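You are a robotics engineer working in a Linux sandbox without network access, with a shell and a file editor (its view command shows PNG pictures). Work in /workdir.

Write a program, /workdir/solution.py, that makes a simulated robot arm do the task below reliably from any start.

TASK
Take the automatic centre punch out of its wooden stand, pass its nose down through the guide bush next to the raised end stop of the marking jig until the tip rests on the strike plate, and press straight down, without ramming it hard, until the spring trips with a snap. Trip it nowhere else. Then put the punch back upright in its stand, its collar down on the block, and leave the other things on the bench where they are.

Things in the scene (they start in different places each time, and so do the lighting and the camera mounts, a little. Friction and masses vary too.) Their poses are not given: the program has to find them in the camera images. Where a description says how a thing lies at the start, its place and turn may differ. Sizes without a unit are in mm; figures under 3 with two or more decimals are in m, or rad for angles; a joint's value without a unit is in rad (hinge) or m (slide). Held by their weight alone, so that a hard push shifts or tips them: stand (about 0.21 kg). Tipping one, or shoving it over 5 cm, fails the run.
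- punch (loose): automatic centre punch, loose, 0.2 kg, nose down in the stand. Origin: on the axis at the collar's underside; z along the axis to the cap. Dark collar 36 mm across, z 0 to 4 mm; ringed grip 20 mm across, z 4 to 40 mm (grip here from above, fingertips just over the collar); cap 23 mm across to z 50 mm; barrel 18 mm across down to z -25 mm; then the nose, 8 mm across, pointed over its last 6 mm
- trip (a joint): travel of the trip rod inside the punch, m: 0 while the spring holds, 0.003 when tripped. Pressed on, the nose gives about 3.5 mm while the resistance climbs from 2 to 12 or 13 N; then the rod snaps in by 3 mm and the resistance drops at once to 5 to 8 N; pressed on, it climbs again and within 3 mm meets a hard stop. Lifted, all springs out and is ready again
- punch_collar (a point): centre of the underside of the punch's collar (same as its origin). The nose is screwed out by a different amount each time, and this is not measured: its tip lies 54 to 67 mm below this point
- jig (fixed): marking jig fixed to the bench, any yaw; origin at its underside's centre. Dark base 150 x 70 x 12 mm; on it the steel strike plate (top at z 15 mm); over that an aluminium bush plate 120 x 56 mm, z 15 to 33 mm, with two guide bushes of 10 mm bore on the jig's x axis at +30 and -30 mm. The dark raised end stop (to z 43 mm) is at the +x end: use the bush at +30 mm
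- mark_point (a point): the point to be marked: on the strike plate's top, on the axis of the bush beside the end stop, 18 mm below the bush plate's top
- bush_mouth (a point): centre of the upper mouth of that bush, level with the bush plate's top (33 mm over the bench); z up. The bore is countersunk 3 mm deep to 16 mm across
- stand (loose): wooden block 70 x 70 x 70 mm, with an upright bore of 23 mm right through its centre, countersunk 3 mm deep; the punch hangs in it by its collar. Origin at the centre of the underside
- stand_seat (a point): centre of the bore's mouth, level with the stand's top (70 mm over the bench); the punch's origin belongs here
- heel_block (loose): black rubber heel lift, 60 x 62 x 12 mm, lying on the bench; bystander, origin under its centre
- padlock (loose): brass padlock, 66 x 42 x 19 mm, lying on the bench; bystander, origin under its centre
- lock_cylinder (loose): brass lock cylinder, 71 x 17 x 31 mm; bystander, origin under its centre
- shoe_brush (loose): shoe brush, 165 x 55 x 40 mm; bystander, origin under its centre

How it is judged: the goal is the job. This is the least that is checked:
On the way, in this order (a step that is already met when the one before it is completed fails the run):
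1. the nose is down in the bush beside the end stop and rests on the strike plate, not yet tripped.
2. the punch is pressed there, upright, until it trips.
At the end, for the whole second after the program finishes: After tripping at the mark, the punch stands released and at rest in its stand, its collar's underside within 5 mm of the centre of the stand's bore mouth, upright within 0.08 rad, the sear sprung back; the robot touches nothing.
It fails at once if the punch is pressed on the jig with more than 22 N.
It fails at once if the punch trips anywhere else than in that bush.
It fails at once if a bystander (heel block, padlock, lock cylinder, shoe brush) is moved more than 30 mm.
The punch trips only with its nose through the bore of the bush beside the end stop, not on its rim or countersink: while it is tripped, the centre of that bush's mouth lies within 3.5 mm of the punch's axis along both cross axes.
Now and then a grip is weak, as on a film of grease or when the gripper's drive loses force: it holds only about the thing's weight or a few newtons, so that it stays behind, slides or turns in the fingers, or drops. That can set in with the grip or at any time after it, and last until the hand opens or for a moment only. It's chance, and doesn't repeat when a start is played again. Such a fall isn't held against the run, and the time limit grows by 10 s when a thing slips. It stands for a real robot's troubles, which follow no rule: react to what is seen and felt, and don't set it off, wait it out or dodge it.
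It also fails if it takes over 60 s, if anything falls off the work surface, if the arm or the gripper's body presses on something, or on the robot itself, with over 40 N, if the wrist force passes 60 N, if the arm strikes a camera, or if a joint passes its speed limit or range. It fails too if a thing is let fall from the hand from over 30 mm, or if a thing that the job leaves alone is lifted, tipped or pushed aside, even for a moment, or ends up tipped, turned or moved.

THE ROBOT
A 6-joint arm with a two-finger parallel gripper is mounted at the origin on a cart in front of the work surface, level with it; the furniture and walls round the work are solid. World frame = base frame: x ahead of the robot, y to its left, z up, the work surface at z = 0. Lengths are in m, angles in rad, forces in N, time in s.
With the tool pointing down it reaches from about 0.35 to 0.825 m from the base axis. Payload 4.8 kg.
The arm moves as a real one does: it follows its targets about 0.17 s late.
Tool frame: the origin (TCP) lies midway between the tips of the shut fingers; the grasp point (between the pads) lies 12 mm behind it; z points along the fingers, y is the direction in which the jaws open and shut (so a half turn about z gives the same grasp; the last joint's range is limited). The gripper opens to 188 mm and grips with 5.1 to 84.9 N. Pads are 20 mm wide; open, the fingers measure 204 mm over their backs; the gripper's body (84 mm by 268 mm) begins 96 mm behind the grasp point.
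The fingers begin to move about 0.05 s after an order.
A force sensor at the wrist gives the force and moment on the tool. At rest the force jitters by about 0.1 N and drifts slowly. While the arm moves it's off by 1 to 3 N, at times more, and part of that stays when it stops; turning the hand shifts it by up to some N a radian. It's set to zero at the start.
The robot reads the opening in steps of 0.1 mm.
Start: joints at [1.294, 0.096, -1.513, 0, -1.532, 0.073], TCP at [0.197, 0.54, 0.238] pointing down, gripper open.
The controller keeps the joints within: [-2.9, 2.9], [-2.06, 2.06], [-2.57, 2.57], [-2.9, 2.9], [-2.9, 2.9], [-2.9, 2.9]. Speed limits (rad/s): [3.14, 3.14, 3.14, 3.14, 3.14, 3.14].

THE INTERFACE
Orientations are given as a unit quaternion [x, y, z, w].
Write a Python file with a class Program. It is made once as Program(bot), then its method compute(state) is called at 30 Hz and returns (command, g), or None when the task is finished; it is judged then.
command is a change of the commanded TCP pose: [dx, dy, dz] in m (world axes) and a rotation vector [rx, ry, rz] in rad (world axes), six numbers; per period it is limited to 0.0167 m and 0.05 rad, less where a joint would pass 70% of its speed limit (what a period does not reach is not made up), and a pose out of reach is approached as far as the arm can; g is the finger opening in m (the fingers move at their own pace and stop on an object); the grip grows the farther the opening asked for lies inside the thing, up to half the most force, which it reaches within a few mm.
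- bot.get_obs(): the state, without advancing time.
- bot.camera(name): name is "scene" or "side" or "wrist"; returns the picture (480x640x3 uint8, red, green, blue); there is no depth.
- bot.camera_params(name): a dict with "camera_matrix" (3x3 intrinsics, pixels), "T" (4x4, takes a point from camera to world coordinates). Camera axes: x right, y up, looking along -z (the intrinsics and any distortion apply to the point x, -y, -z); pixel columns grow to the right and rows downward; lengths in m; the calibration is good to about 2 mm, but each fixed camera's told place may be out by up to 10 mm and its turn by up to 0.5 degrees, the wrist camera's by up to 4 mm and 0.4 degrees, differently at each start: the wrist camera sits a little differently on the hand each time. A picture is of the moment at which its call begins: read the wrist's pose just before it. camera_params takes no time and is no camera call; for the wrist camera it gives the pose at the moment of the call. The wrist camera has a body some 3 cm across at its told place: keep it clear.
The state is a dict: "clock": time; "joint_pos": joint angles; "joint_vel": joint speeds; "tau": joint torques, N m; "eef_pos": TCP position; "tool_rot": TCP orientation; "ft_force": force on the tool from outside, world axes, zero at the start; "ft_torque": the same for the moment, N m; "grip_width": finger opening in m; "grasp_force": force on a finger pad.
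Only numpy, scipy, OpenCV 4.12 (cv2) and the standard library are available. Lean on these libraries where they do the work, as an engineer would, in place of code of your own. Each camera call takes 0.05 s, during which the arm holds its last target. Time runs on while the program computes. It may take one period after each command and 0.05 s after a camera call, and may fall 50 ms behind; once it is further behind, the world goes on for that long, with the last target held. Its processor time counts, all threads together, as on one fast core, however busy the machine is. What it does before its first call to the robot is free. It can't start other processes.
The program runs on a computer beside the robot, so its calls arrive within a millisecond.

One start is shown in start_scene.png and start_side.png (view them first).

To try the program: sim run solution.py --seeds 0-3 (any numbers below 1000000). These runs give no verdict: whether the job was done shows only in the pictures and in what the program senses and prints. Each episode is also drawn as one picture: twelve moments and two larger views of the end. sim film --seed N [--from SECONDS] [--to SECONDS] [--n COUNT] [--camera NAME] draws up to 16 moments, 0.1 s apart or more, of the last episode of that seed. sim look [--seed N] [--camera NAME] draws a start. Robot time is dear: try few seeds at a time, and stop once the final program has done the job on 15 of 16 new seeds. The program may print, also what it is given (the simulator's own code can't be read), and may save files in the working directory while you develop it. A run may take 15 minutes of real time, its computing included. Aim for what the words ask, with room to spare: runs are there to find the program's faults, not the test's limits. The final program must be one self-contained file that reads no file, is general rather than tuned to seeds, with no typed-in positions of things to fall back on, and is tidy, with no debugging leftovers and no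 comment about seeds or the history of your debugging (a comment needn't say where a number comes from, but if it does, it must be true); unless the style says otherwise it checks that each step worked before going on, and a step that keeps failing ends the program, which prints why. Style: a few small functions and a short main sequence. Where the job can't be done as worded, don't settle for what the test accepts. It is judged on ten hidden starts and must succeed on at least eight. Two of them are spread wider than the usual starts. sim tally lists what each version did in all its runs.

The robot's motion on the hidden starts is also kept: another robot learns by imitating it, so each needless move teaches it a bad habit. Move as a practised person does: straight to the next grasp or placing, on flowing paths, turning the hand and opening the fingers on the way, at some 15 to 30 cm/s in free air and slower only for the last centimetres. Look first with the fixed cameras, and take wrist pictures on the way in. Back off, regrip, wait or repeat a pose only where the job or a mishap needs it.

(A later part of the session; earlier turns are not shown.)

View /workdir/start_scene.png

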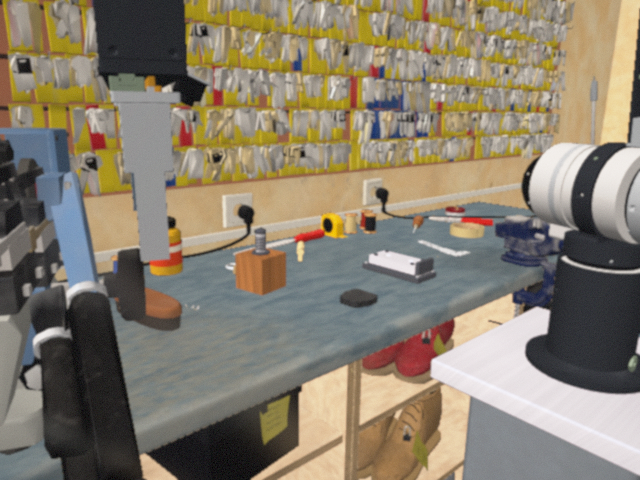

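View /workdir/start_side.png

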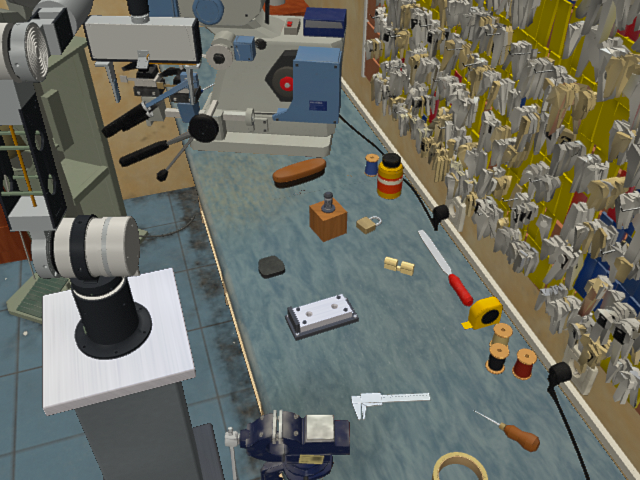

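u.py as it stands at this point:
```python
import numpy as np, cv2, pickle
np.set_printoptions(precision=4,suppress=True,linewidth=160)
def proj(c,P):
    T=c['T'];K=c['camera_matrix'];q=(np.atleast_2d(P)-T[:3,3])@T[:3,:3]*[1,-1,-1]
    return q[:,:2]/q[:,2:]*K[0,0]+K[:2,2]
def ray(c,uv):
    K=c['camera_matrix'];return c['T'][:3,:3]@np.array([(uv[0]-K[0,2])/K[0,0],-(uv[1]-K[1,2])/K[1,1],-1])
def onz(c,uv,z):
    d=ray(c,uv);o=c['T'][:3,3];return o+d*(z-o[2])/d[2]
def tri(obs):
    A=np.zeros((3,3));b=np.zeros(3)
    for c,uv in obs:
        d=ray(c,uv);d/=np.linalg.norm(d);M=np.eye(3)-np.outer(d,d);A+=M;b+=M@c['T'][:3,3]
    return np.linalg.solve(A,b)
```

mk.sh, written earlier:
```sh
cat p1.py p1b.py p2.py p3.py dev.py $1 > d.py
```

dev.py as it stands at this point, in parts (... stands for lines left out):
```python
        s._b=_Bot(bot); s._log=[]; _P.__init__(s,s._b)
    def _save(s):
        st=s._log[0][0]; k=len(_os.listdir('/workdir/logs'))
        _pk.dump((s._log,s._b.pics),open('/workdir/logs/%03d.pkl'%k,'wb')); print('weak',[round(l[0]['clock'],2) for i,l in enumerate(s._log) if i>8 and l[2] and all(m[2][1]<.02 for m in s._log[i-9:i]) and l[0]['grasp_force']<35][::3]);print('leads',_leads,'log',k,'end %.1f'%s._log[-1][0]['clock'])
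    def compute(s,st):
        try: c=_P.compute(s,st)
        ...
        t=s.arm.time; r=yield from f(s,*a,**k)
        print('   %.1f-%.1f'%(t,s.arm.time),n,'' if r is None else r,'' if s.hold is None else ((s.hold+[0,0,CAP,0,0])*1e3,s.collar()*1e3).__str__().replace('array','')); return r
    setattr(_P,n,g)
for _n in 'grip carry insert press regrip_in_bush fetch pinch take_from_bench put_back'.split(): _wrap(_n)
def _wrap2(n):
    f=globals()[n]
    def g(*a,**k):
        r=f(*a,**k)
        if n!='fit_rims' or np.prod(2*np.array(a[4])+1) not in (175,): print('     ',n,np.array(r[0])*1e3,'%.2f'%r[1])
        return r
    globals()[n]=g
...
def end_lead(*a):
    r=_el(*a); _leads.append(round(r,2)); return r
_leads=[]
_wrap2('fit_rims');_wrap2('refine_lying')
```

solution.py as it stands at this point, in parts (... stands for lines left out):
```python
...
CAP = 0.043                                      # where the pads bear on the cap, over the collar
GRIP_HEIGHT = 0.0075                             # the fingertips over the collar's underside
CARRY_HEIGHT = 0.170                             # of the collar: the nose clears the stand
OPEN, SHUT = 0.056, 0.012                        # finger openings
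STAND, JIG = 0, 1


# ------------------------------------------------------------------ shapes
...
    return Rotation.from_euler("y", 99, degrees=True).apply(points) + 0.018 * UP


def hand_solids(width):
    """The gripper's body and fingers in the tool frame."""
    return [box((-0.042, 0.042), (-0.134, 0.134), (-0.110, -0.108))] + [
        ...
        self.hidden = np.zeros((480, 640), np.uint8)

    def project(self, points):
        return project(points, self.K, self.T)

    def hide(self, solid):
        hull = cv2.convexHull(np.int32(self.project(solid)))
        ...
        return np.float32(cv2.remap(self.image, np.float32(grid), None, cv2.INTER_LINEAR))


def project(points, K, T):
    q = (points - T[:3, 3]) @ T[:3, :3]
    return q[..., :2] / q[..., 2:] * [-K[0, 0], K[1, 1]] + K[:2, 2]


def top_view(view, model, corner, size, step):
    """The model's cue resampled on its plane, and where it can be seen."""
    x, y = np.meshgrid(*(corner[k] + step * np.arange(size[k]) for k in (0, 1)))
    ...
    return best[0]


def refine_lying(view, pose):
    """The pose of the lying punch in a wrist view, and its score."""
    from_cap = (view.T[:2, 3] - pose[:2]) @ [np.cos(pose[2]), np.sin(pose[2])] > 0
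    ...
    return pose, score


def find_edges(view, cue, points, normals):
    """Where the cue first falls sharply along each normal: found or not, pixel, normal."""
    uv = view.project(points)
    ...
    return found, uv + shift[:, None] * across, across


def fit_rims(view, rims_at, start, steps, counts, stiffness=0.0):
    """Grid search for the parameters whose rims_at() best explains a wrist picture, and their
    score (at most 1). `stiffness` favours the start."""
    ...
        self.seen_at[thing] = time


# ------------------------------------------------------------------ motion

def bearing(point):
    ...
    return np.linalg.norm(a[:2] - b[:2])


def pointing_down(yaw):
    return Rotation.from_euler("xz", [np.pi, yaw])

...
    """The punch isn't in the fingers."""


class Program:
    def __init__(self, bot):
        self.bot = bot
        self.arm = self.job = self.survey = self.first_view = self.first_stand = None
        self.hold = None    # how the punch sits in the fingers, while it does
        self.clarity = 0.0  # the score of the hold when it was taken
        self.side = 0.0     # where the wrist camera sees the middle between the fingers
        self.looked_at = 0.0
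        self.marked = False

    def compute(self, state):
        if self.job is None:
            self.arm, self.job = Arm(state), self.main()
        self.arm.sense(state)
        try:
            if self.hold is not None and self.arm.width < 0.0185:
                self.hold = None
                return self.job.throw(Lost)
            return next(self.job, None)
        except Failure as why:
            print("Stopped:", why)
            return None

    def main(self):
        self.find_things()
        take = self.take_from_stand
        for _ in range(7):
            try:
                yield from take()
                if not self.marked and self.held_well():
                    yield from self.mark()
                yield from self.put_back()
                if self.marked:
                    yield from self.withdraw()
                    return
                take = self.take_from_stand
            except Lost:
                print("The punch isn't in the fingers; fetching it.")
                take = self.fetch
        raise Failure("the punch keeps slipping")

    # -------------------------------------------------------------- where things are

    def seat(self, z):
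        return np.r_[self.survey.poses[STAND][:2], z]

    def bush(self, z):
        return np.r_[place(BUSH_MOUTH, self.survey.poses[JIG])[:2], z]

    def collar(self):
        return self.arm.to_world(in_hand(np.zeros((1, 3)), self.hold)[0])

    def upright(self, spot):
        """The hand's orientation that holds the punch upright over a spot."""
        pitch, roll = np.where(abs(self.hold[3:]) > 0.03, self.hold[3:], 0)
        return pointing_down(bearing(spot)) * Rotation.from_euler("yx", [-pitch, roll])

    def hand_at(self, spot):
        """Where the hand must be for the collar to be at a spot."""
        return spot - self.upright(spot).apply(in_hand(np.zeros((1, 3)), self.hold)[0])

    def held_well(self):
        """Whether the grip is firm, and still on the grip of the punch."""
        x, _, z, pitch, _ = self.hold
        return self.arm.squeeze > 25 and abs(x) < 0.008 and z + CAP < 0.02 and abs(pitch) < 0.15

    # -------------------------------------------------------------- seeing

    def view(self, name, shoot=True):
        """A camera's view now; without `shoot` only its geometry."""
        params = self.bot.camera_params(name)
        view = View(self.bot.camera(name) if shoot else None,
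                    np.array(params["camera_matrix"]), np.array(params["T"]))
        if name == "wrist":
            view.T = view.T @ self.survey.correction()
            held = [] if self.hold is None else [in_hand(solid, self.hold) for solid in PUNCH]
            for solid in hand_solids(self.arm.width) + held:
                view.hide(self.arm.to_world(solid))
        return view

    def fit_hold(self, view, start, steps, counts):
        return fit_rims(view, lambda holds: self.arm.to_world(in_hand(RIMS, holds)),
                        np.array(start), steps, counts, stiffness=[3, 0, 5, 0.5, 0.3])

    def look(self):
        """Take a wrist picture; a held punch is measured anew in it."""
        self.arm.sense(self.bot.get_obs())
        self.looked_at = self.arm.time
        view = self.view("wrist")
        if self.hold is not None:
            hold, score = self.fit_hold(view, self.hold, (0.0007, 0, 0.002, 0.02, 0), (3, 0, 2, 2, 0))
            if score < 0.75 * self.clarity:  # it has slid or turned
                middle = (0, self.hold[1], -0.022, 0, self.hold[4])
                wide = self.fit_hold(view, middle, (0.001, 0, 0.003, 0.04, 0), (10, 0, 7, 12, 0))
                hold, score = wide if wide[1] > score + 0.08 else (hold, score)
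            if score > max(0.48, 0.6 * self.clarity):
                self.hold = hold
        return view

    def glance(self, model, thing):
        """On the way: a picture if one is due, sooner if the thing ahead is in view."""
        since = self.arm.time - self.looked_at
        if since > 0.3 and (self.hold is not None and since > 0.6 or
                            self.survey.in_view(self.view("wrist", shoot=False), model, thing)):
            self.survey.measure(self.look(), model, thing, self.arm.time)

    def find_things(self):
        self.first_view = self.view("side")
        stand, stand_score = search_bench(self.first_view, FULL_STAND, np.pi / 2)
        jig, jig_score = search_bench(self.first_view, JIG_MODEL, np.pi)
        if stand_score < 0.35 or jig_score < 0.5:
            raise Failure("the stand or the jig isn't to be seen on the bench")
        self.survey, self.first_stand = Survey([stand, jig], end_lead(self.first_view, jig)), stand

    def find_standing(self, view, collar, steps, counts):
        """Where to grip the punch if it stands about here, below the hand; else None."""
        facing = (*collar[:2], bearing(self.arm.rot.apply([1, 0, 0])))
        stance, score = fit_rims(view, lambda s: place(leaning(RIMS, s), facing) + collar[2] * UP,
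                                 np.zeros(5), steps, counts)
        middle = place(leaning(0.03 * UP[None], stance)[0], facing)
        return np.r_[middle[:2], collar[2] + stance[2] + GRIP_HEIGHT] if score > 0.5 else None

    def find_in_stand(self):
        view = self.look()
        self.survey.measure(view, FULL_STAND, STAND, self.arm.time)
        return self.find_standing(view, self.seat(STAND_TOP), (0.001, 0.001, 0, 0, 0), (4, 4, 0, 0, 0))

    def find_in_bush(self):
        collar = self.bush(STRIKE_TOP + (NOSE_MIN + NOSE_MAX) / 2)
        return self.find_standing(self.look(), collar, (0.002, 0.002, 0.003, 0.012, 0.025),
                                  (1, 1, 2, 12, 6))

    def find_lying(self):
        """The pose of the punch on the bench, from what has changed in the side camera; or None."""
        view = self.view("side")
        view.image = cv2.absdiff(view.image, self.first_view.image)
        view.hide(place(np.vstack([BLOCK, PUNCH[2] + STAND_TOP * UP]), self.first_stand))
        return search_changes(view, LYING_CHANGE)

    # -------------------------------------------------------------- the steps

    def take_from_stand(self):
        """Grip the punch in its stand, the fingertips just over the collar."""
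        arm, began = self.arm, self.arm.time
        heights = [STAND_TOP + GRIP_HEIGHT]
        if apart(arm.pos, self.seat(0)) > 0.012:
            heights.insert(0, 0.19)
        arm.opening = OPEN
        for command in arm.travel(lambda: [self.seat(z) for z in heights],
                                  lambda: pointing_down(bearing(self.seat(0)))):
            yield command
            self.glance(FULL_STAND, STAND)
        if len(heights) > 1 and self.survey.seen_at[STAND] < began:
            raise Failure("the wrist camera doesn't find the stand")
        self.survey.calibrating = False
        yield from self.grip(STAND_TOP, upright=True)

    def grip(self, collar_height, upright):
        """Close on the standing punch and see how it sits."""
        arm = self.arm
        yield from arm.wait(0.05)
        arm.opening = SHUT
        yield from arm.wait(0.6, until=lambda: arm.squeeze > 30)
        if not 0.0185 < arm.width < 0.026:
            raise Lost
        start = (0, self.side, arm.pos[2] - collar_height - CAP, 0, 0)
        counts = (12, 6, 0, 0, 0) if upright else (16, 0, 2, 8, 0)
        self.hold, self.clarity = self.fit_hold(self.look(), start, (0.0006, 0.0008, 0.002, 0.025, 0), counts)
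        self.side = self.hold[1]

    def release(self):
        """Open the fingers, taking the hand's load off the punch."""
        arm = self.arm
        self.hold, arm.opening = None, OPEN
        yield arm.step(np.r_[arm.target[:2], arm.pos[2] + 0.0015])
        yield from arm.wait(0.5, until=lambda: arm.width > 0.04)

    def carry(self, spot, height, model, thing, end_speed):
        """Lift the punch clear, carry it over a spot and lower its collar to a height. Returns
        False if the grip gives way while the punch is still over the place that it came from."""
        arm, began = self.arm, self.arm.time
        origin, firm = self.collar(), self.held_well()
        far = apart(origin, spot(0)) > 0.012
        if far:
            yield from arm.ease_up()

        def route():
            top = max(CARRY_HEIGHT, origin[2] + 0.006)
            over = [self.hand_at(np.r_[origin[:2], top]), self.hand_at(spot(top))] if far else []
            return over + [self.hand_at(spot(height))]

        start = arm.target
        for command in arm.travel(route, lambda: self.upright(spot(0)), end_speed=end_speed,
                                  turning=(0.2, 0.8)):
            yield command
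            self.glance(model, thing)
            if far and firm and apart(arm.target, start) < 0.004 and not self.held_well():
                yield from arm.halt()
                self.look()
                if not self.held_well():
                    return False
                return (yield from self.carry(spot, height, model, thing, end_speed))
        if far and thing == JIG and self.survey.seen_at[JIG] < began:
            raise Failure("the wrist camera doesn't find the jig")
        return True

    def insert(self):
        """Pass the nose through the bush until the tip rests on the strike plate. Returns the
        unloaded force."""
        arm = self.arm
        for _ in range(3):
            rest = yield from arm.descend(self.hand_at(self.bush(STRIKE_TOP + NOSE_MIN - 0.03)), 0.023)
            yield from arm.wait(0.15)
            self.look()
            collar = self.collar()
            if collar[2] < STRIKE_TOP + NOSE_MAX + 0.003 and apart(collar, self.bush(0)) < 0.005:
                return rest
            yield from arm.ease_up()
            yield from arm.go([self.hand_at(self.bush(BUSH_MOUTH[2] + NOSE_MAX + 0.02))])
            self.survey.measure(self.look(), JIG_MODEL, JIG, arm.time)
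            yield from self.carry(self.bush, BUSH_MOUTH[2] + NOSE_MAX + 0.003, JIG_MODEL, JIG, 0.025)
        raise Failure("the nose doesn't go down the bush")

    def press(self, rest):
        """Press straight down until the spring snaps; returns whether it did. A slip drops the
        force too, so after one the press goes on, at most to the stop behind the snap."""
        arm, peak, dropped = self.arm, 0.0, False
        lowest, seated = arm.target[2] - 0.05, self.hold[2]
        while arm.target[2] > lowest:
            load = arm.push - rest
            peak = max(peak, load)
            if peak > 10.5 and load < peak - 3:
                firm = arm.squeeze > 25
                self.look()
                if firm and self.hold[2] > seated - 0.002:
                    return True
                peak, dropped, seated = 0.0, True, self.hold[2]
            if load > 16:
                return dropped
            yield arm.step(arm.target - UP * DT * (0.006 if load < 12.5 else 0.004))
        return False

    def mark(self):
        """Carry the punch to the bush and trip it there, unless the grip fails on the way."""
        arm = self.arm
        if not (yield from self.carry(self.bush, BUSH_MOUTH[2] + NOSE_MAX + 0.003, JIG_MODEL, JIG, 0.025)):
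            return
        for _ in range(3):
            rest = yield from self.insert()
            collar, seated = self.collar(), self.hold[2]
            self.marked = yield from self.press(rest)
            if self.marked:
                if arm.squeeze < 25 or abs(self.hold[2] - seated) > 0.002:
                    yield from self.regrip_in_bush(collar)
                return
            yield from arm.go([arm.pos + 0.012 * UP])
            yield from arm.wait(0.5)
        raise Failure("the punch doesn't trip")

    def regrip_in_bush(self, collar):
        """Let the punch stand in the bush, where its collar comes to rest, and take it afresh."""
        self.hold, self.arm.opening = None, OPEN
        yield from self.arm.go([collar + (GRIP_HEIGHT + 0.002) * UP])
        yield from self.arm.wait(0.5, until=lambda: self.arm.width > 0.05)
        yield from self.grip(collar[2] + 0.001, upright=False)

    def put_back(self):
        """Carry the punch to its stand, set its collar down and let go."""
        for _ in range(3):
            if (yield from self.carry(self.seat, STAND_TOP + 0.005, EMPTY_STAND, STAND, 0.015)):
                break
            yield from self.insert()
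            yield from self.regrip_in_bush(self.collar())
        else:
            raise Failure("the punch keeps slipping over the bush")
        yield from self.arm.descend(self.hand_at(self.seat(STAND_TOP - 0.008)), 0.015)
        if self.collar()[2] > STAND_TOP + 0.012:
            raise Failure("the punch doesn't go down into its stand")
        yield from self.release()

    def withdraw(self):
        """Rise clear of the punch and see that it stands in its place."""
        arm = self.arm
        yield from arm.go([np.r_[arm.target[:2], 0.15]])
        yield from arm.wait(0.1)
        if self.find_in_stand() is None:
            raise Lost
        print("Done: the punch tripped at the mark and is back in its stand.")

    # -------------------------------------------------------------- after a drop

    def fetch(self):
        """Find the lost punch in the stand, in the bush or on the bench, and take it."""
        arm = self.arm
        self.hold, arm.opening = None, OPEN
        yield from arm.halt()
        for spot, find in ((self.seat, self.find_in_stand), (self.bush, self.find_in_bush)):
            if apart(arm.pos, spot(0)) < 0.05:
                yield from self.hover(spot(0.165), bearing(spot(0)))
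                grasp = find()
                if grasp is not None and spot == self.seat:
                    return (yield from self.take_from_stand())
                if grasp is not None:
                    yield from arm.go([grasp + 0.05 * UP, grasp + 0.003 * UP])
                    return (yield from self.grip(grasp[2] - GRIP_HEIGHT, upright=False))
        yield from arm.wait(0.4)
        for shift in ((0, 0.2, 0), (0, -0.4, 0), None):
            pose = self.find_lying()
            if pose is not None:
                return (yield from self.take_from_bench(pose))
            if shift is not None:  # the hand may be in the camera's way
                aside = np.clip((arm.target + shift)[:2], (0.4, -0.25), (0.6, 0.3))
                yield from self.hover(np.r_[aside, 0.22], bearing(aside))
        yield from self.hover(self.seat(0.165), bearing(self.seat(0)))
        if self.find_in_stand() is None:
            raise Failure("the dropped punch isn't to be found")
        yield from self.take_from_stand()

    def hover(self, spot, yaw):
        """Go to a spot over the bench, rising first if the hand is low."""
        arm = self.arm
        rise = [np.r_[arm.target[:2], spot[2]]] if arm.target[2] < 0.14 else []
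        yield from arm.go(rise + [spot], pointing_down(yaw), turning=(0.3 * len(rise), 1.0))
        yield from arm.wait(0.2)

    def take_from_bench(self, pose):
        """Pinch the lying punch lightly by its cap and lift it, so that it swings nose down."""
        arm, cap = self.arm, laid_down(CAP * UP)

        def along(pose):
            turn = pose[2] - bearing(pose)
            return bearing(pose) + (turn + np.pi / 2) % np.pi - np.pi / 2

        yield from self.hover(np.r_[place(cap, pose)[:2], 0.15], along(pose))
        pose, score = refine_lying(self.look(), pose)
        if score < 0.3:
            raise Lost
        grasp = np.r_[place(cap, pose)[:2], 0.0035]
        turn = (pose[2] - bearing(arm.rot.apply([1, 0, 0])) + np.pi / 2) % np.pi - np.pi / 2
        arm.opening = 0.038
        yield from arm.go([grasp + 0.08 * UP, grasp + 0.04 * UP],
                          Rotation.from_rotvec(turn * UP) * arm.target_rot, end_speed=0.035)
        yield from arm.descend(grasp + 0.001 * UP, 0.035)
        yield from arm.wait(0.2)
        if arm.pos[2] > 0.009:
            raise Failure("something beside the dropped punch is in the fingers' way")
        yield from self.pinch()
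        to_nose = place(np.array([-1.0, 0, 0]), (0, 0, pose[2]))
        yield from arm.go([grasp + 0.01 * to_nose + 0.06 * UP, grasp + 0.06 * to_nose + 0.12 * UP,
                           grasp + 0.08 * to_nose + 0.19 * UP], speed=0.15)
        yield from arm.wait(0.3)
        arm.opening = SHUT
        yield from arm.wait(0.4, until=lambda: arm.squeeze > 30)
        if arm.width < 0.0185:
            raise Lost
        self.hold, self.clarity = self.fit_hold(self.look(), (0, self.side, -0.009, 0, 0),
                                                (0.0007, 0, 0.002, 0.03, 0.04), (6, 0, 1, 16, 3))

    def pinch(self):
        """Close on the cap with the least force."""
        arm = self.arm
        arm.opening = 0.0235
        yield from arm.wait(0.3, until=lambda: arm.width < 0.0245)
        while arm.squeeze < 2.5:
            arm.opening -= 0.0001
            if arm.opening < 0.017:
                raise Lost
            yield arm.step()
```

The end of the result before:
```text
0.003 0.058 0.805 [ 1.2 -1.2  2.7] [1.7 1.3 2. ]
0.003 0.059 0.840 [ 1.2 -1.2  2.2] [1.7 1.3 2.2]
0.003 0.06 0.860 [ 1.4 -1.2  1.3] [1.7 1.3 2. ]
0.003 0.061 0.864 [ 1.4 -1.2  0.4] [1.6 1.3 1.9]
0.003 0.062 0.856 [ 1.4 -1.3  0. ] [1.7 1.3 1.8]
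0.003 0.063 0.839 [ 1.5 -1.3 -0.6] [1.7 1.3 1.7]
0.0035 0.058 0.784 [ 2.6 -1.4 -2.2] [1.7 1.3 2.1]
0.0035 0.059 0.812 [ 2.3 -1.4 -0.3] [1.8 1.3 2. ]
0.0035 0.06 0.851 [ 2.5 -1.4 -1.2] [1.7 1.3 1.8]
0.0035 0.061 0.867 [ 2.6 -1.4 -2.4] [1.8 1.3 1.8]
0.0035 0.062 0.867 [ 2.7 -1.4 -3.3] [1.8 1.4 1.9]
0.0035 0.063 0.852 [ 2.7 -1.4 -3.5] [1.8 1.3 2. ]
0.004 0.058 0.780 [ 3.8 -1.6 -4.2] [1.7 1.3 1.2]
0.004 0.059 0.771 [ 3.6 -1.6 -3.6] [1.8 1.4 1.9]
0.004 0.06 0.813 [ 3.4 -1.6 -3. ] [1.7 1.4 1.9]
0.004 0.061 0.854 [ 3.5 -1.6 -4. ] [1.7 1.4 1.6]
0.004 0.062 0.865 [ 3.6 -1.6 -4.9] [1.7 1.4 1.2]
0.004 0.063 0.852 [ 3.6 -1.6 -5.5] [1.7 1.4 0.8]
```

```bash
cd /workdir; python3 t9.py .003 .061
```

```text
2 [ 0.1 -1.1 -2.8] 0.84 [ 0.  -1.  -2.2] 0.86 [ 0.  -1.1 -1.5] 0.86 [ 0.  -1.1 -2. ] 0.85
      punch [ 2.1 -0.1  0.8  0.   0. ] 0.78
3 [ 1.2 -1.1  0.7] 0.88 [ 1.2 -1.1  0.3] 0.88 [ 1.  -1.1  1.2] 0.88 [ 1.  -1.1  1. ] 0.87
      punch [ 1.1 -0.2 -1.   0.   0. ] 0.89
4 [ 4.  -1.6 -0.5] 0.87 [ 4.4 -1.7 -1.8] 0.88 [ 4.2 -1.6 -0.8] 0.89 [ 4.2 -1.6  0. ] 0.87
      punch [ 0.2  0.2 -0.3  0.   0. ] 0.86
5 [1.3 0.  0.4] 0.88 [1.3 0.  0.4] 0.88 [1.2 0.  0.7] 0.87 [1.2 0.  0.7] 0.87 [1.3 0.  0.9] 0.89
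      punch [ 0.4  0.1 -0.4  0.   0. ] 0.87
7 [-1.3 -2.  -3.4] 0.88 [-1.6 -2.  -2.8] 0.88 [-1.6 -2.  -2.8] 0.87 [-1.6 -2.  -2.8] 0.87 [-1.8 -2.  -0.9] 0.89
      punch [ 1.3  0.  -2.2  0.   0. ] 0.85
8 [ 1.4 -2.3  2.1] 0.87 [ 1.4 -2.4  2.9] 0.86 [ 1.2 -2.3  3.7] 0.88 [ 1.4 -2.3  2.8] 0.89 [ 1.2 -2.3  3.4] 0.87 [ 1.3 -2.3  3.2] 0.87
      punch [ 2.9 -0.1 -0.1  0.   0. ] 0.86
9 [ 0.6 -2.7  2. ] 0.83 [ 0.6 -2.7  1.8] 0.81 [ 0.6 -2.7  2. ] 0.83 [ 0.6 -2.7  2. ] 0.82 [ 0.6 -2.7  2. ] 0.82
      punch [ 2.4 -0.1 -0.1  0.   0. ] 0.77
10 [2.4 0.3 0.2] 0.87 [2.3 0.3 0.3] 0.87 [2.4 0.4 0.4] 0.89 [2.4 0.3 0.2] 0.87 [2.3 0.4 0.7] 0.87
      punch [ 1.   0.1 -1.1  0.   0. ] 0.88
16 [ 3.7 -2.3 -0.6] 0.77 [ 3.8 -2.3 -0.2] 0.82 [ 3.8 -2.3 -0.2] 0.84 [ 4.2 -2.3 -1.7] 0.84 [ 4.  -2.3 -0.5] 0.83
17 [ 3.4  1.6 -1.7] 0.87 [ 3.7  1.5 -3.1] 0.87 [ 3.3  1.6 -2.2] 0.84 [ 3.7  1.5 -3.1] 0.87 [ 3.6  1.5 -2.8] 0.88
      punch [ 2.  -0.2 -1.1  0.   0. ] 0.85
18 [ 0.  -0.7  1.4] 0.87 [-0.  -0.7  1.7] 0.88 [-0.  -0.7  2.5] 0.88 [-0.1 -0.7  2.5] 0.87 [-0.1 -0.7  2.5] 0.88
      punch [ 1.4 -0.1 -0.5  0.   0. ] 0.86
19 [ 0.9 -3.1  2.3] 0.83 [ 0.9 -3.1  2.3] 0.83 [ 0.9 -3.1  2.3] 0.84 [ 0.9 -3.1  2.3] 0.83 [ 0.9 -3.1  2.3] 0.84
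      punch [ 0.2  0.1 -0.3  0.   0. ] 0.79
```

```bash
cd /workdir; python3 -c "
from u import *
log,pics=pickle.load(open('logs/002.pkl','rb'))
w=[p for p in pics if p[0]=='wrist' and 2.7<p[1]['clock']<4.2]
o=[]
for n,st,c,im in w:
  im=im[:,:,::-1].copy();print(c['T'][:3,3])
  for x,z,col in ((.80,0,(0,255,0)),(.82,0,(0,0,255)),(.84,0,(255,0,0))):
    cv2.polylines(im,[np.int32(proj(c,[[x,y,z] for y in (-.2,.5)]))],False,col)
  o.append(cv2.resize(im[:240],None,fx=2,fy=2))
cv2.imwrite('m.png',np.vstack(o))
"
```

View /workdir/m.png

```text
[0.6623 0.2819 0.3998]
[0.7279 0.228  0.3902]
[0.7534 0.2065 0.2769]
```

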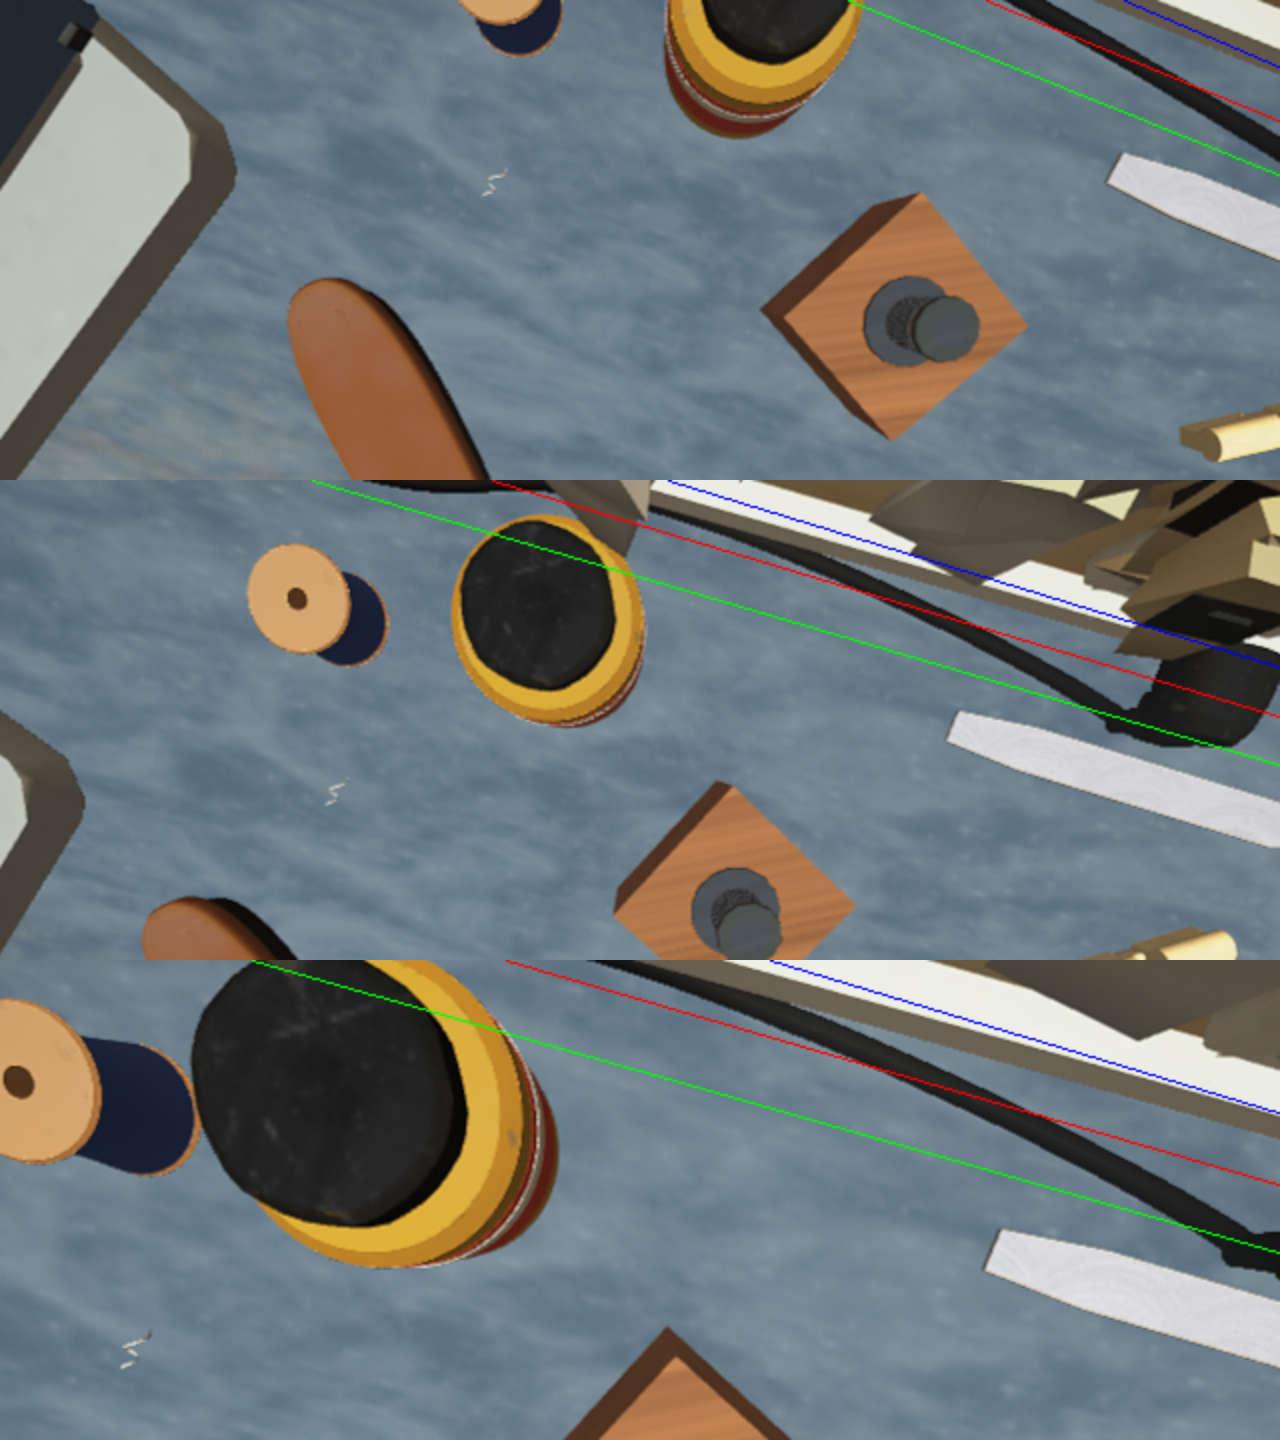

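```bash
cd /workdir; python3 - <<'E'
s=open('solution.py').read()
def rep(a,b):
    global s
    assert s.count(a)==1,a
    s=s.replace(a,b)
def between(a,b,new):
    global s
    i=s.index(a);j=s.index(b,i) if b else len(s)
    s=s[:i]+new+s[j:]
rep("STAND, JIG = 0, 1\n","WALL = 0.785                                     # the hand stays short of this x\nSTAND, JIG = 0, 1\n")
rep("def hand_solids(",'''def pad_edges(width):
    """Edges of the dark finger pads in the tool frame: their two backs, and their ends."""
    backs = [box((0.009,), (side * (width / 2 + 0.003),), np.linspace(-0.056, -0.005, 8))
             for side in (-1, 1)]
    across = np.outer([-1, 1], width / 2 + np.array([0.001, 0.002])).ravel()
    ends = [box((x,), across, (z,)) for x, z in ((0.009, 0), (0.009, -0.061), (-0.009, -0.061))]
    return np.array(backs), np.array(ends)


def hand_solids(''')
rep("""        return project(points, self.K, self.T)
""","""        q = (points - self.T[:3, 3]) @ self.T[:3, :3]
        return q[..., :2] / q[..., 2:] * [-self.K[0, 0], self.K[1, 1]] + self.K[:2, 2]
""")
between("\ndef project(points, K, T)","def top_view",'''    def slope(self, right, down):
        """How the picture brightens in a direction, from -1 to 1."""
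        grey = np.log(np.float32(cv2.cvtColor(self.image, cv2.COLOR_RGB2GRAY)) + 10)
        return np.tanh(cv2.Sobel(cv2.GaussianBlur(grey, (0, 0), 0.7), -1, right, down))


''')
between("def refine_lying","def find_edges",'''def match_lying(view, pose, floor, reach, turn, step):
    """The punch lying at a height in a wrist view, near a pose: its pose and its score."""
    from_cap = (view.T[:2, 3] - pose[:2]) @ [np.cos(pose[2]), np.sin(pose[2])] > 0
    parts = LYING_PARTS if from_cap else LYING_PARTS[-2::-1] + LYING_PARTS[-1:]
    model = Model([(solid + floor * UP, shade) for solid, shade in parts], floor + 0.015, dark)
    return match(view, model, pose[:2], reach, pose[2] + turn * np.arange(-3, 4), step, 0.005)


''')
between("def fit_rims","# ------------------------------------------------------------------ motion",'''def mean_along(picture, uv):
    """The picture's mean along each line of each try; uv is (tries, lines, points, 2)."""
    values = cv2.remap(picture, np.float32(uv).reshape(len(uv), -1, 2), None, cv2.INTER_LINEAR)
    return values.reshape(uv.shape[:3]).mean(2)


def grid_search(score, start, steps, counts, stiffness=0.0):
    """The best parameters on a grid round `start`, refined twice, and their score. `stiffness`
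    favours the start."""
    best, steps, counts = start, np.array(steps), np.array(counts)
    for _ in range(3):
        axes = [b + step * np.arange(-n, n + 1) for b, step, n in zip(best, steps, counts)]
        tries = np.stack(np.meshgrid(*axes), -1).reshape(-1, len(start))
        scores = score(tries)
        pick = (scores - np.minimum((abs(tries - start) * stiffness).sum(1), 0.08)).argmax()
        best, steps, counts = tries[pick], steps / 2.5, np.minimum(counts, 2)
    return best, scores[pick]


def fit_rims(view, rims_at, *grid):
    """The parameters whose rims_at() best explains a wrist picture, and their score (at most 1)."""
    slope = view.slope(0, 1)

    def score(tries):
        uv = view.project(rims_at(tries)).reshape(len(tries), len(RIM_SIGNS), -1, 2)
        uv[:, 0, :, 1] = np.maximum(uv[:, 0, :, 1], uv[:, 1, :, 1] + 1.3)  # blur keeps them apart
        rims = mean_along(slope, uv)
        return np.where(RIM_SIGNS, rims * RIM_SIGNS, abs(rims)).mean(1)

    return grid_search(score, *grid)


def fit_mount(view, arm):
    """How far the wrist camera is from where the view has it, in the tool frame, going by the
    finger pads; and the score (at most 1)."""
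    lines = list(zip((view.slope(1, 0), view.slope(0, 1)), pad_edges(arm.width)))

    def score(shifts):
        backs, ends = (mean_along(slope, view.project(arm.to_world(edges - shifts[:, None, None])))
                       for slope, edges in lines)
        return (backs @ [-1, 1] + ends[:, :2] @ [-0.5, 0.5] + 0.3 * abs(ends[:, 2])) / 3.3

    return grid_search(score, np.zeros(3), (0.0007, 0.0007, 0.002), (9, 9, 2))


class Survey:
    """The poses of the stand and the jig."""

    def __init__(self, poses, stop_lead):
        self.poses = poses
        self.stop_lead = stop_lead           # evidence that the end stop is at the end assumed
        self.seen = [False] * len(poses)     # by the wrist camera, ever
        self.tracked = [False] * len(poses)  # and in the last picture that should have shown it

    def in_view(self, view, model, thing):
        return view.shows(view.project(place(model.edges[:, :3], self.poses[thing]))).mean() > 0.49

    def measure(self, view, model, thing):
        """Refine a thing's pose with a wrist view, if that shows it well."""
        if not self.in_view(view, model, thing):
            return
        pose = self.poses[thing]
        reach, turns, step = (0.01, [0], 0.0015) if self.tracked[thing] else (0.04, [-7, 0, 7], 0.002)
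        pose, score = match(view, model, pose[:2], reach, pose[2] + np.radians(turns), step)
        points, normals = model.edges[:, :3], place(model.edges[:, 3:], (0, 0, pose[2]))
        found, uv, across = find_edges(view, model.edge_cue, place(points, pose), normals)
        self.tracked[thing] = score > 0.4 and found.mean() > 0.42
        if not self.tracked[thing]:
            return

        def misfit(x):
            off = ((view.project(place(points, x)) - uv) * across).sum(1)
            return np.r_[off[found], (x - pose) * [200, 200, 5]]

        pose = least_squares(misfit, pose, loss="soft_l1", f_scale=0.5, x_scale=0.003, max_nfev=10).x
        if thing == JIG and found.mean() > 0.7:
            self.stop_lead += end_lead(view, pose)
            if self.stop_lead < 0:
                pose, self.stop_lead = pose + [0, 0, np.pi], -self.stop_lead
        self.poses[thing], self.seen[thing] = pose, True


''')
between("class Program:",None,'''class Program:
    def __init__(self, bot):
        self.bot = bot
        self.arm = self.job = self.survey = self.first_view = self.first_stand = None
        self.mounts = []    # measurements of the wrist camera's offset from its told place
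        self.hold = None    # how the punch sits in the fingers, while it does
        self.clarity = 0.0  # the score of that hold when it was taken
        self.looked_at = 0.0
        self.marked = False

    def compute(self, state):
        if self.job is None:
            self.arm, self.job = Arm(state), self.main()
        self.arm.sense(state)
        try:
            if self.hold is not None and self.arm.width < EMPTY:
                return self.job.throw(Lost)
            return next(self.job, None)
        except Failure as why:
            print("Stopped:", why)
            return None

    def main(self):
        self.find_things()
        step = self.attempt
        for _ in range(8):
            try:
                yield from step()
            except Lost:
                print("The punch isn't in the fingers; looking for it.")
                step = self.recover
                continue
            if self.marked:
                print("Done: the punch tripped at the mark and is back in its stand.")
                return
            step = self.attempt
        raise Failure("the punch keeps slipping")

    def attempt(self):
        """The job. If the grip gives way early, it ends unmarked with the punch in its stand."""
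        yield from self.take_from_stand()
        if self.held_well():
            yield from self.mark()
            yield from self.put_back()
        else:
            yield from self.release()

    # -------------------------------------------------------------- where things are

    def seat(self, z):
        return np.r_[self.survey.poses[STAND][:2], z]

    def bush(self, z):
        return np.r_[place(BUSH_MOUTH, self.survey.poses[JIG])[:2], z]

    def collar(self):
        return self.arm.to_world(in_hand(np.zeros((1, 3)), self.hold)[0])

    def upright(self, spot):
        """The hand's orientation that holds the punch upright over a spot."""
        pitch, roll = np.where(abs(self.hold[3:]) > 0.03, self.hold[3:], 0)
        return pointing_down(bearing(spot)) * Rotation.from_euler("yx", [-pitch, roll])

    def hand_at(self, spot):
        """Where the hand must be for the collar to be at a spot."""
        return spot - self.upright(spot).apply(in_hand(np.zeros((1, 3)), self.hold)[0])

    def held_well(self):
        """Whether the grip is firm, and the punch about where it belongs in the fingers."""
        x, _, z, pitch, _ = self.hold
        return self.arm.squeeze > FIRM and abs(x) < 0.008 and z + CAP < 0.02 and abs(pitch) < 0.15

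    def floor_at(self, point):
        """The height of what is under a point: the stand, the jig or the bench."""
        for pose, half, height in zip(self.survey.poses, ((0.04, 0.04), (0.065, 0.03)),
                                      (STAND_TOP, BUSH_MOUTH[2])):
            if np.all(abs(place(np.r_[point[:2] - pose[:2], 0], (0, 0, -pose[2]))[:2]) < half):
                return height
        return 0.0

    # -------------------------------------------------------------- seeing

    def view(self, name, shoot=True):
        """A camera's view now; without `shoot` only its geometry."""
        params = self.bot.camera_params(name)
        view = View(self.bot.camera(name) if shoot else None,
                    np.array(params["camera_matrix"]), np.array(params["T"]))
        if name == "wrist":
            view.T[:3, 3] += self.arm.rot.apply(self.mount())
            held = [] if self.hold is None else [in_hand(solid, self.hold) for solid in PUNCH]
            for solid in hand_solids(self.arm.width) + held:
                view.hide(self.arm.to_world(solid))
        return view

    def mount(self):
        return np.median(self.mounts, axis=0) if self.mounts else np.zeros(3)

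    def fit_hold(self, view, start, steps, counts):
        return fit_rims(view, lambda holds: self.arm.to_world(in_hand(RIMS, holds)),
                        np.array(start), steps, counts, [3, 0, 5, 0.5, 0.3])

    def look(self):
        """Take a wrist picture. The first few place the camera on the hand; later ones measure
        anew how the punch is held."""
        arm = self.arm
        arm.sense(self.bot.get_obs())
        self.looked_at = arm.time
        view = self.view("wrist")
        if self.hold is not None:
            self.follow_hold(view)
        elif len(self.mounts) < 3 and abs(arm.width - OPEN) < 0.002:
            before = self.mount()
            shift, score = fit_mount(view, arm)
            if score > 0.6:
                self.mounts.append(before + shift)
                view.T[:3, 3] += arm.rot.apply(self.mount() - before)
        return view

    def follow_hold(self, view):
        hold, score = self.fit_hold(view, self.hold, (0.0007, 0, 0.002, 0.02, 0), (3, 0, 2, 2, 0))
        if score < 0.75 * self.clarity:  # it has slid or turned
            middle = (0, self.hold[1], -0.022, 0, self.hold[4])
            wide = self.fit_hold(view, middle, (0.001, 0, 0.003, 0.04, 0), (10, 0, 7, 12, 0))
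            hold, score = wide if wide[1] > score + 0.08 else (hold, score)
        if score > max(0.48, 0.6 * self.clarity):
            self.hold = hold

    def watching(self, move, spot, model, thing):
        """Pass a move on, with pictures of the thing ahead and of a held punch. The move doesn't
        go down to a spot that the wrist camera hasn't seen."""
        arm, survey = self.arm, self.survey
        for command in move:
            yield command
            since = arm.time - self.looked_at
            if since > 0.3 and (self.hold is not None and since > 0.6 or
                                survey.in_view(self.view("wrist", shoot=False), model, thing)):
                survey.measure(self.look(), model, thing)
            if not survey.seen[thing] and apart(arm.target, spot(0)) < 0.01 and arm.target[2] < 0.16:
                yield from arm.halt()
                survey.measure(self.look(), model, thing)
                if not survey.seen[thing]:
                    raise Failure("the wrist camera doesn't find the " + ("stand", "jig")[thing])

    def find_things(self):
        self.first_view = self.view("side")
        stand, stand_score = search_bench(self.first_view, FULL_STAND, np.pi / 2)
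        jig, jig_score = search_bench(self.first_view, JIG_MODEL, np.pi)
        if stand_score < 0.35 or jig_score < 0.5:
            raise Failure("the stand or the jig isn't to be seen on the bench")
        self.survey, self.first_stand = Survey([stand, jig], end_lead(self.first_view, jig)), stand

    def find_standing(self, view, collar, steps, counts):
        """Where to grip the punch if it stands about here, below the hand; else None."""
        facing = (*collar[:2], bearing(self.arm.rot.apply([1, 0, 0])))
        stance, score = fit_rims(view, lambda s: place(leaning(RIMS, s), facing) + collar[2] * UP,
                                 np.zeros(5), steps, counts)
        middle = place(leaning(0.03 * UP[None], stance)[0], facing)
        return np.r_[middle[:2], collar[2] + stance[2] + GRIP_HEIGHT] if score > 0.42 else None

    def is_in_stand(self):
        view = self.look()
        self.survey.measure(view, FULL_STAND, STAND)
        grid = (0.001, 0.001, 0.002, 0, 0), (4, 4, 1, 0, 0)
        return self.find_standing(view, self.seat(STAND_TOP), *grid) is not None

    def find_in_bush(self):
        grid = (0.002, 0.002, 0.003, 0.012, 0.025), (1, 1, 2, 12, 6)
        return self.find_standing(self.look(), self.bush(STRIKE_TOP + (NOSE_MIN + NOSE_MAX) / 2), *grid)

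    def find_fallen(self):
        """Roughly where the punch lies, from what has changed in the side camera; or None."""
        view = self.view("side")
        view.image = cv2.absdiff(view.image, self.first_view.image)
        view.hide(place(np.vstack([BLOCK, PUNCH[2] + STAND_TOP * UP]), self.first_stand))
        return search_changes(view, LYING_CHANGE)

    def find_lying(self, near, yaws):
        """The pose of the punch lying below the hand and the height it lies at; or None."""
        view, best = self.look(), (None, None, 0.35)
        for floor in {self.floor_at(near + offset[:2]) for offset in [*circle(0.04, 0), np.zeros(2)]}:
            pose, _ = max((match_lying(view, np.r_[near, yaw], floor, 0.045, 0.11, 0.002)
                           for yaw in yaws), key=lambda f: f[1])
            pose, score = match_lying(view, pose, floor, 0.004, 0.025, 0.0007)
            if self.floor_at(pose) == floor and score > best[2]:
                best = (pose, floor, score)
        return None if best[0] is None else best[:2]

    # -------------------------------------------------------------- the steps

    def take_from_stand(self):
        """Grip the punch in its stand, the fingertips just over the collar."""
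        arm = self.arm
        heights = [STAND_TOP + GRIP_HEIGHT]
        if apart(arm.pos, self.seat(0)) > 0.012:
            heights.insert(0, 0.19)
        arm.opening = OPEN
        move = arm.travel(lambda: [self.seat(z) for z in heights],
                          lambda: pointing_down(bearing(self.seat(0))))
        yield from self.watching(move, self.seat, FULL_STAND, STAND)
        yield from self.grip(STAND_TOP, upright=True)

    def grip(self, collar_height, upright):
        """Close on the standing punch and see how it sits."""
        arm = self.arm
        yield from arm.wait(0.05)
        arm.opening = SHUT
        yield from arm.wait(0.4, until=lambda: arm.squeeze > FIRM)
        if not EMPTY < arm.width < 0.026:
            raise Lost
        start = (0, 0, arm.pos[2] - collar_height - CAP, 0, 0)
        steps = (0.0006, 0.0008, 0.002, 0.025, 0)
        counts = (12, 3, 0, 0, 0) if upright else (16, 0, 2, 8, 0)
        self.hold, self.clarity = self.fit_hold(self.look(), start, steps, counts)

    def release(self):
        """Open the fingers, taking the hand's load off the punch."""
        arm = self.arm
        self.hold, arm.opening = None, OPEN
        yield arm.step(np.r_[arm.target[:2], arm.pos[2] + 0.0015])
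        yield from arm.wait(0.5, until=lambda: arm.width > 0.04)

    def carry(self, spot, height, model, thing, end_speed):
        """Lift the punch clear, carry it over a spot and lower its collar to a height. Returns
        False if the grip gives way while the punch is still over the place that it came from."""
        arm = self.arm
        origin, was_firm = self.collar(), self.held_well()
        far = apart(origin, spot(0)) > 0.012
        if far:
            yield from arm.ease_up()

        def route():
            top = max(CARRY_HEIGHT, origin[2] + 0.006)
            over = [np.r_[origin[:2], top], spot(top)] if far else []
            return [self.hand_at(point) for point in over + [spot(height)]]

        start = arm.target
        move = arm.travel(route, lambda: self.upright(spot(0)), end_speed=end_speed, turning=(0.2, 0.8))
        for command in self.watching(move, spot, model, thing):
            yield command
            if far and was_firm and apart(arm.target, start) < 0.004 and not self.held_well():
                yield from arm.halt()
                self.look()
                return self.held_well() and (yield from self.carry(spot, height, model, thing, end_speed))
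        return True

    def carry_to_bush(self):
        return self.carry(self.bush, BUSH_MOUTH[2] + NOSE_MAX + 0.003, JIG_MODEL, JIG, 0.025)

    def insert(self):
        """Pass the nose through the bush until the tip rests on the strike plate. Returns the
        unloaded force."""
        arm = self.arm
        for _ in range(3):
            rest = yield from arm.descend(self.hand_at(self.bush(STRIKE_TOP + NOSE_MIN - 0.03)), 0.023)
            yield from arm.wait(0.15)
            self.look()
            collar = self.collar()
            if collar[2] < STRIKE_TOP + NOSE_MAX + 0.003 and apart(collar, self.bush(0)) < 0.006:
                return rest
            yield from arm.ease_up()
            yield from arm.go([self.hand_at(self.bush(BUSH_MOUTH[2] + NOSE_MAX + 0.04))])
            self.survey.measure(self.look(), JIG_MODEL, JIG)
            yield from self.carry_to_bush()
        raise Failure("the nose doesn't go down the bush")

    def press(self, rest):
        """Press straight down until the spring snaps; returns whether it did. A slip drops the
        force too, so after one the press goes on, at most to the stop behind the snap."""
        arm, peak, dropped = self.arm, 0.0, False
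        lowest, depth = arm.target[2] - 0.05, self.hold[2]
        while arm.target[2] > lowest:
            load = arm.push - rest
            peak = max(peak, load)
            if peak > 10.5 and load < peak - 3:
                firm = arm.squeeze > FIRM
                self.look()
                if firm and self.hold[2] > depth - 0.0018:
                    return True
                peak, dropped, depth = 0.0, True, self.hold[2]
            if load > 16:
                return dropped
            yield arm.step(arm.target - UP * DT * (0.006 if load < 12.5 else 0.004))
        return False

    def mark(self):
        """Carry the punch to the bush and trip it there, unless the grip gives way at the stand."""
        arm = self.arm
        if not (yield from self.carry_to_bush()):
            return
        for _ in range(3):
            rest = yield from self.insert()
            collar, depth = self.collar(), self.hold[2]
            self.marked = yield from self.press(rest)
            if self.marked:
                if arm.squeeze < FIRM or abs(self.hold[2] - depth) > 0.003:
                    yield from self.regrip_in_bush(collar)
                return
            yield from arm.go([arm.pos + 0.012 * UP])
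            yield from arm.wait(0.5)
        raise Failure("the punch doesn't trip")

    def regrip_in_bush(self, collar):
        """Let the punch stand in the bush, where its collar comes to rest, and take it afresh."""
        arm, goal = self.arm, collar + (GRIP_HEIGHT + 0.001) * UP
        if goal[2] < arm.target[2]:
            yield from self.release()
        yield from arm.go([goal], speed=0.05)
        yield from arm.wait(0.6, until=lambda: np.linalg.norm(arm.pos - goal) < 0.0015)
        self.hold, arm.opening = None, OPEN
        yield from arm.wait(0.4, until=lambda: arm.width > 0.03)
        yield from self.grip(collar[2] + 0.001, upright=False)

    def put_back(self):
        """Carry the punch to its stand, set its collar down and let go; once the mark is made,
        rise clear and see that it stands there."""
        arm = self.arm
        for _ in range(3):
            if (yield from self.carry(self.seat, STAND_TOP + 0.005, EMPTY_STAND, STAND, 0.015)):
                break
            yield from self.insert()
            yield from self.regrip_in_bush(self.collar())
        else:
            raise Failure("the punch keeps slipping over the bush")
        yield from arm.descend(self.hand_at(self.seat(STAND_TOP - 0.008)), 0.015)
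        if self.collar()[2] > STAND_TOP + 0.012:
            raise Failure("the punch doesn't go down into its stand")
        yield from self.release()
        if self.marked:
            yield from arm.go([np.r_[arm.target[:2], 0.15]], pointing_down(bearing(arm.pos)),
                              turning=(0.3, 1.0))
            yield from arm.wait(0.1)
            if not self.is_in_stand():
                raise Lost

    # -------------------------------------------------------------- after a drop

    def recover(self):
        """Find the lost punch and see that it ends up in its stand."""
        arm = self.arm
        self.hold, arm.opening = None, OPEN
        yield from arm.halt()
        if apart(arm.pos, self.bush(0)) < 0.05:
            yield from self.hover(self.bush(0.165))
            grasp = self.find_in_bush()
            if grasp is not None:
                yield from arm.go([grasp + 0.05 * UP, grasp + 0.002 * UP])
                yield from arm.wait(0.1)
                yield from self.grip(grasp[2] - GRIP_HEIGHT, upright=False)
                if not self.marked:
                    yield from self.mark()
                return (yield from self.put_back())
        yield from arm.wait(0.4)
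        lying = None
        for look_aside in (False, True):
            if look_aside:  # the arm may have been in the side camera's way
                yield from self.hover(np.r_[0.42, -0.3 * np.sign(arm.pos[1]), 0.25])
            rough = self.find_fallen()
            if rough is not None:
                cap = place(laid_down(CAP * UP), rough)
                yield from self.hover(np.r_[cap[:2], 0.16], grasp_yaw(cap, rough[2]))
                lying = self.find_lying(rough[:2], [rough[2]])
            elif not look_aside:
                yield from self.hover(self.seat(0.165))
                if self.is_in_stand():
                    return
                lying = self.find_lying(self.seat(0)[:2], np.arange(8) * np.pi / 4)
            if lying is not None:
                yield from self.take_lying(*lying)
                return (yield from self.put_back())
        raise Failure("the dropped punch isn't to be found where it can be gripped")

    def hover(self, spot, yaw=None):
        """Go to a spot over the bench, rising first if the hand is low."""
        arm = self.arm
        rise = [np.r_[arm.target[:2], spot[2]]] if arm.target[2] < 0.14 else []
        yield from self.turn_on_the_way(rise + [spot], bearing(spot) if yaw is None else yaw,
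                                        turning=(0.3 * len(rise), 1.0))
        yield from arm.wait(0.2)

    def turn_on_the_way(self, points, yaw, **how):
        """Go along waypoints to end at a yaw, turning the way that the last joint allows."""
        arm, ahead = self.arm, bearing(points[-1])
        now = bearing(arm.target_rot.apply([1, 0, 0]))
        if abs(wrap(yaw - ahead) - wrap(now - bearing(arm.target))) > 2.6:
            yield from arm.go([points[0] + 0.01 * UP], pointing_down(ahead))
        yield from arm.go(points, pointing_down(yaw), **how)

    def take_lying(self, pose, floor):
        """Pinch the lying punch lightly by its cap and lift it, so that it swings nose down."""
        arm = self.arm
        grasp = np.r_[place(laid_down(CAP * UP), pose)[:2], floor + 0.0035]
        arm.opening = 0.038
        yield from self.turn_on_the_way([np.r_[grasp[:2], 0.15]], grasp_yaw(grasp, pose[2], arm.rot))
        yield from arm.go([grasp + 0.03 * UP], end_speed=0.035)
        yield from arm.descend(grasp + 0.001 * UP, 0.035)
        yield from arm.wait(0.2)
        if arm.pos[2] > floor + 0.011:
            raise Failure("something beside the dropped punch is in the fingers' way")
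        yield from self.pinch()
        to_nose = place(np.array([-1.0, 0, 0]), (0, 0, pose[2]))
        yield from arm.go([grasp + 0.01 * to_nose + 0.06 * UP, grasp + 0.06 * to_nose + 0.12 * UP,
                           grasp + 0.08 * to_nose + max(0.2 - floor, 0.15) * UP], speed=0.15)
        yield from arm.wait(0.3)
        arm.opening = SHUT
        yield from arm.wait(0.4, until=lambda: arm.squeeze > FIRM)
        if arm.width < EMPTY:
            raise Lost
        self.hold, self.clarity = self.fit_hold(self.look(), (0, 0, -0.009, 0, 0),
                                                (0.0007, 0, 0.002, 0.03, 0.04), (6, 0, 1, 16, 3))

    def pinch(self):
        """Close on the cap with the least force."""
        arm = self.arm
        arm.opening = 0.0235
        yield from arm.wait(0.3, until=lambda: arm.width < 0.0245)
        while arm.squeeze < 2.5:
            arm.opening -= 0.0001
            if arm.opening < EMPTY:
                raise Lost
            yield arm.step()
''')
rep("OPEN, SHUT = 0.056, 0.012                        # finger openings\n","""OPEN, SHUT = 0.056, 0.012                        # finger openings asked for
EMPTY = 0.0185                                   # fingers nearer than this hold nothing
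FIRM = 25.0                                      # pad force of a sound grip, N
""")
rep("def pointing_down(",'''def wrap(angle):
    return (angle + np.pi) % (2 * np.pi) - np.pi


def grasp_yaw(spot, axis, hand=None):
    """The hand's yaw along a lying punch: the smaller turn, of those that keep off the wall."""
    ahead = bearing(spot)
    now = ahead if hand is None else bearing(hand.apply([1, 0, 0]))
    turns = sorted((wrap(axis + half - ahead) for half in (0, np.pi)),
                   key=lambda turn: abs(wrap(ahead + turn - now)))
    for yaw in ahead + np.clip(turns, -2.8, 2.8):
        c, s = np.cos(yaw), np.sin(yaw)
        if spot[0] + max(0.084 * c + 0.015, 0.042 * abs(c) + 0.134 * abs(s)) < WALL + 0.02:
            return yaw
    raise Failure("the dropped punch lies too near the wall")


def pointing_down(''')
rep("WALL = 0.785 ","WALL = 0.800 ");rep("WALL + 0.02","WALL")
open('solution.py','w').write(s)
s=open('dev.py').read()
s=s.replace("fetch pinch take_from_bench put_back","recover take_lying put_back").replace("_wrap2('refine_lying')","_wrap2('match_lying')")
s=s.replace("if n!='fit_rims' or","if (n!='fit_rims' and a[-1]<.001) or n=='fit_rims' and").replace("print('leads',","print('mount',s.mount()*1e3,len(s.mounts),'leads',")
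open('dev.py','w').write(s)
E
python3 -m pyflakes solution.py 2>/dev/null; sh mk.sh; sim run d.py --seeds 11
```

```text
seed 11: ran (14.73 s, 0.52 s of it while the program computed)
  peaks (forces smoothed over 0.04 s; joint_speed as a share of its limit): {'wrist_N': 11.0, 'joint_speed': 0.23}
  printed:
       3.6-3.9 grip  (([-0.36,  0.32,  6.16,  0.  ,  0.  ]), ([466.5 ,  91.45,  70.  ]))
       3.9-6.6 carry True (([-0.53,  0.32,  6.64, -3.2 ,  0.  ]), ([ 467.76, -175.25,  108.35]))
       6.6-7.9 insert -1.6895201575387502 (([-0.53,  0.32,  6.64, -3.2 ,  0.  ]), ([ 469.6 , -171.12,   78.1 ]))
       7.9-8.9 press True (([ -0.75,   0.32,   6.96, -23.2 ,   0.  ]), ([ 469.9 , -172.56,   74.7 ]))
       8.9-11.7 carry True (([-0.53,  0.32,  6.64,  8.8 ,  0.  ]), ([466.43,  92.6 ,  80.4 ]))
          fit_rims [ 0.6  -0.4   0.88  0.    0.  ] 0.57
       8.9-13.3 put_back  
    Done: the punch tripped at the mark and is back in its stand.
    weak []
    mount [ 2.83 -2.32 -0.32] 3 leads [0.1, 0.04, 0.02, 0.01] log 20 end 13.3
seed 11 drawn, picture: /workdir/pics/film_24_11.png
1 run
```

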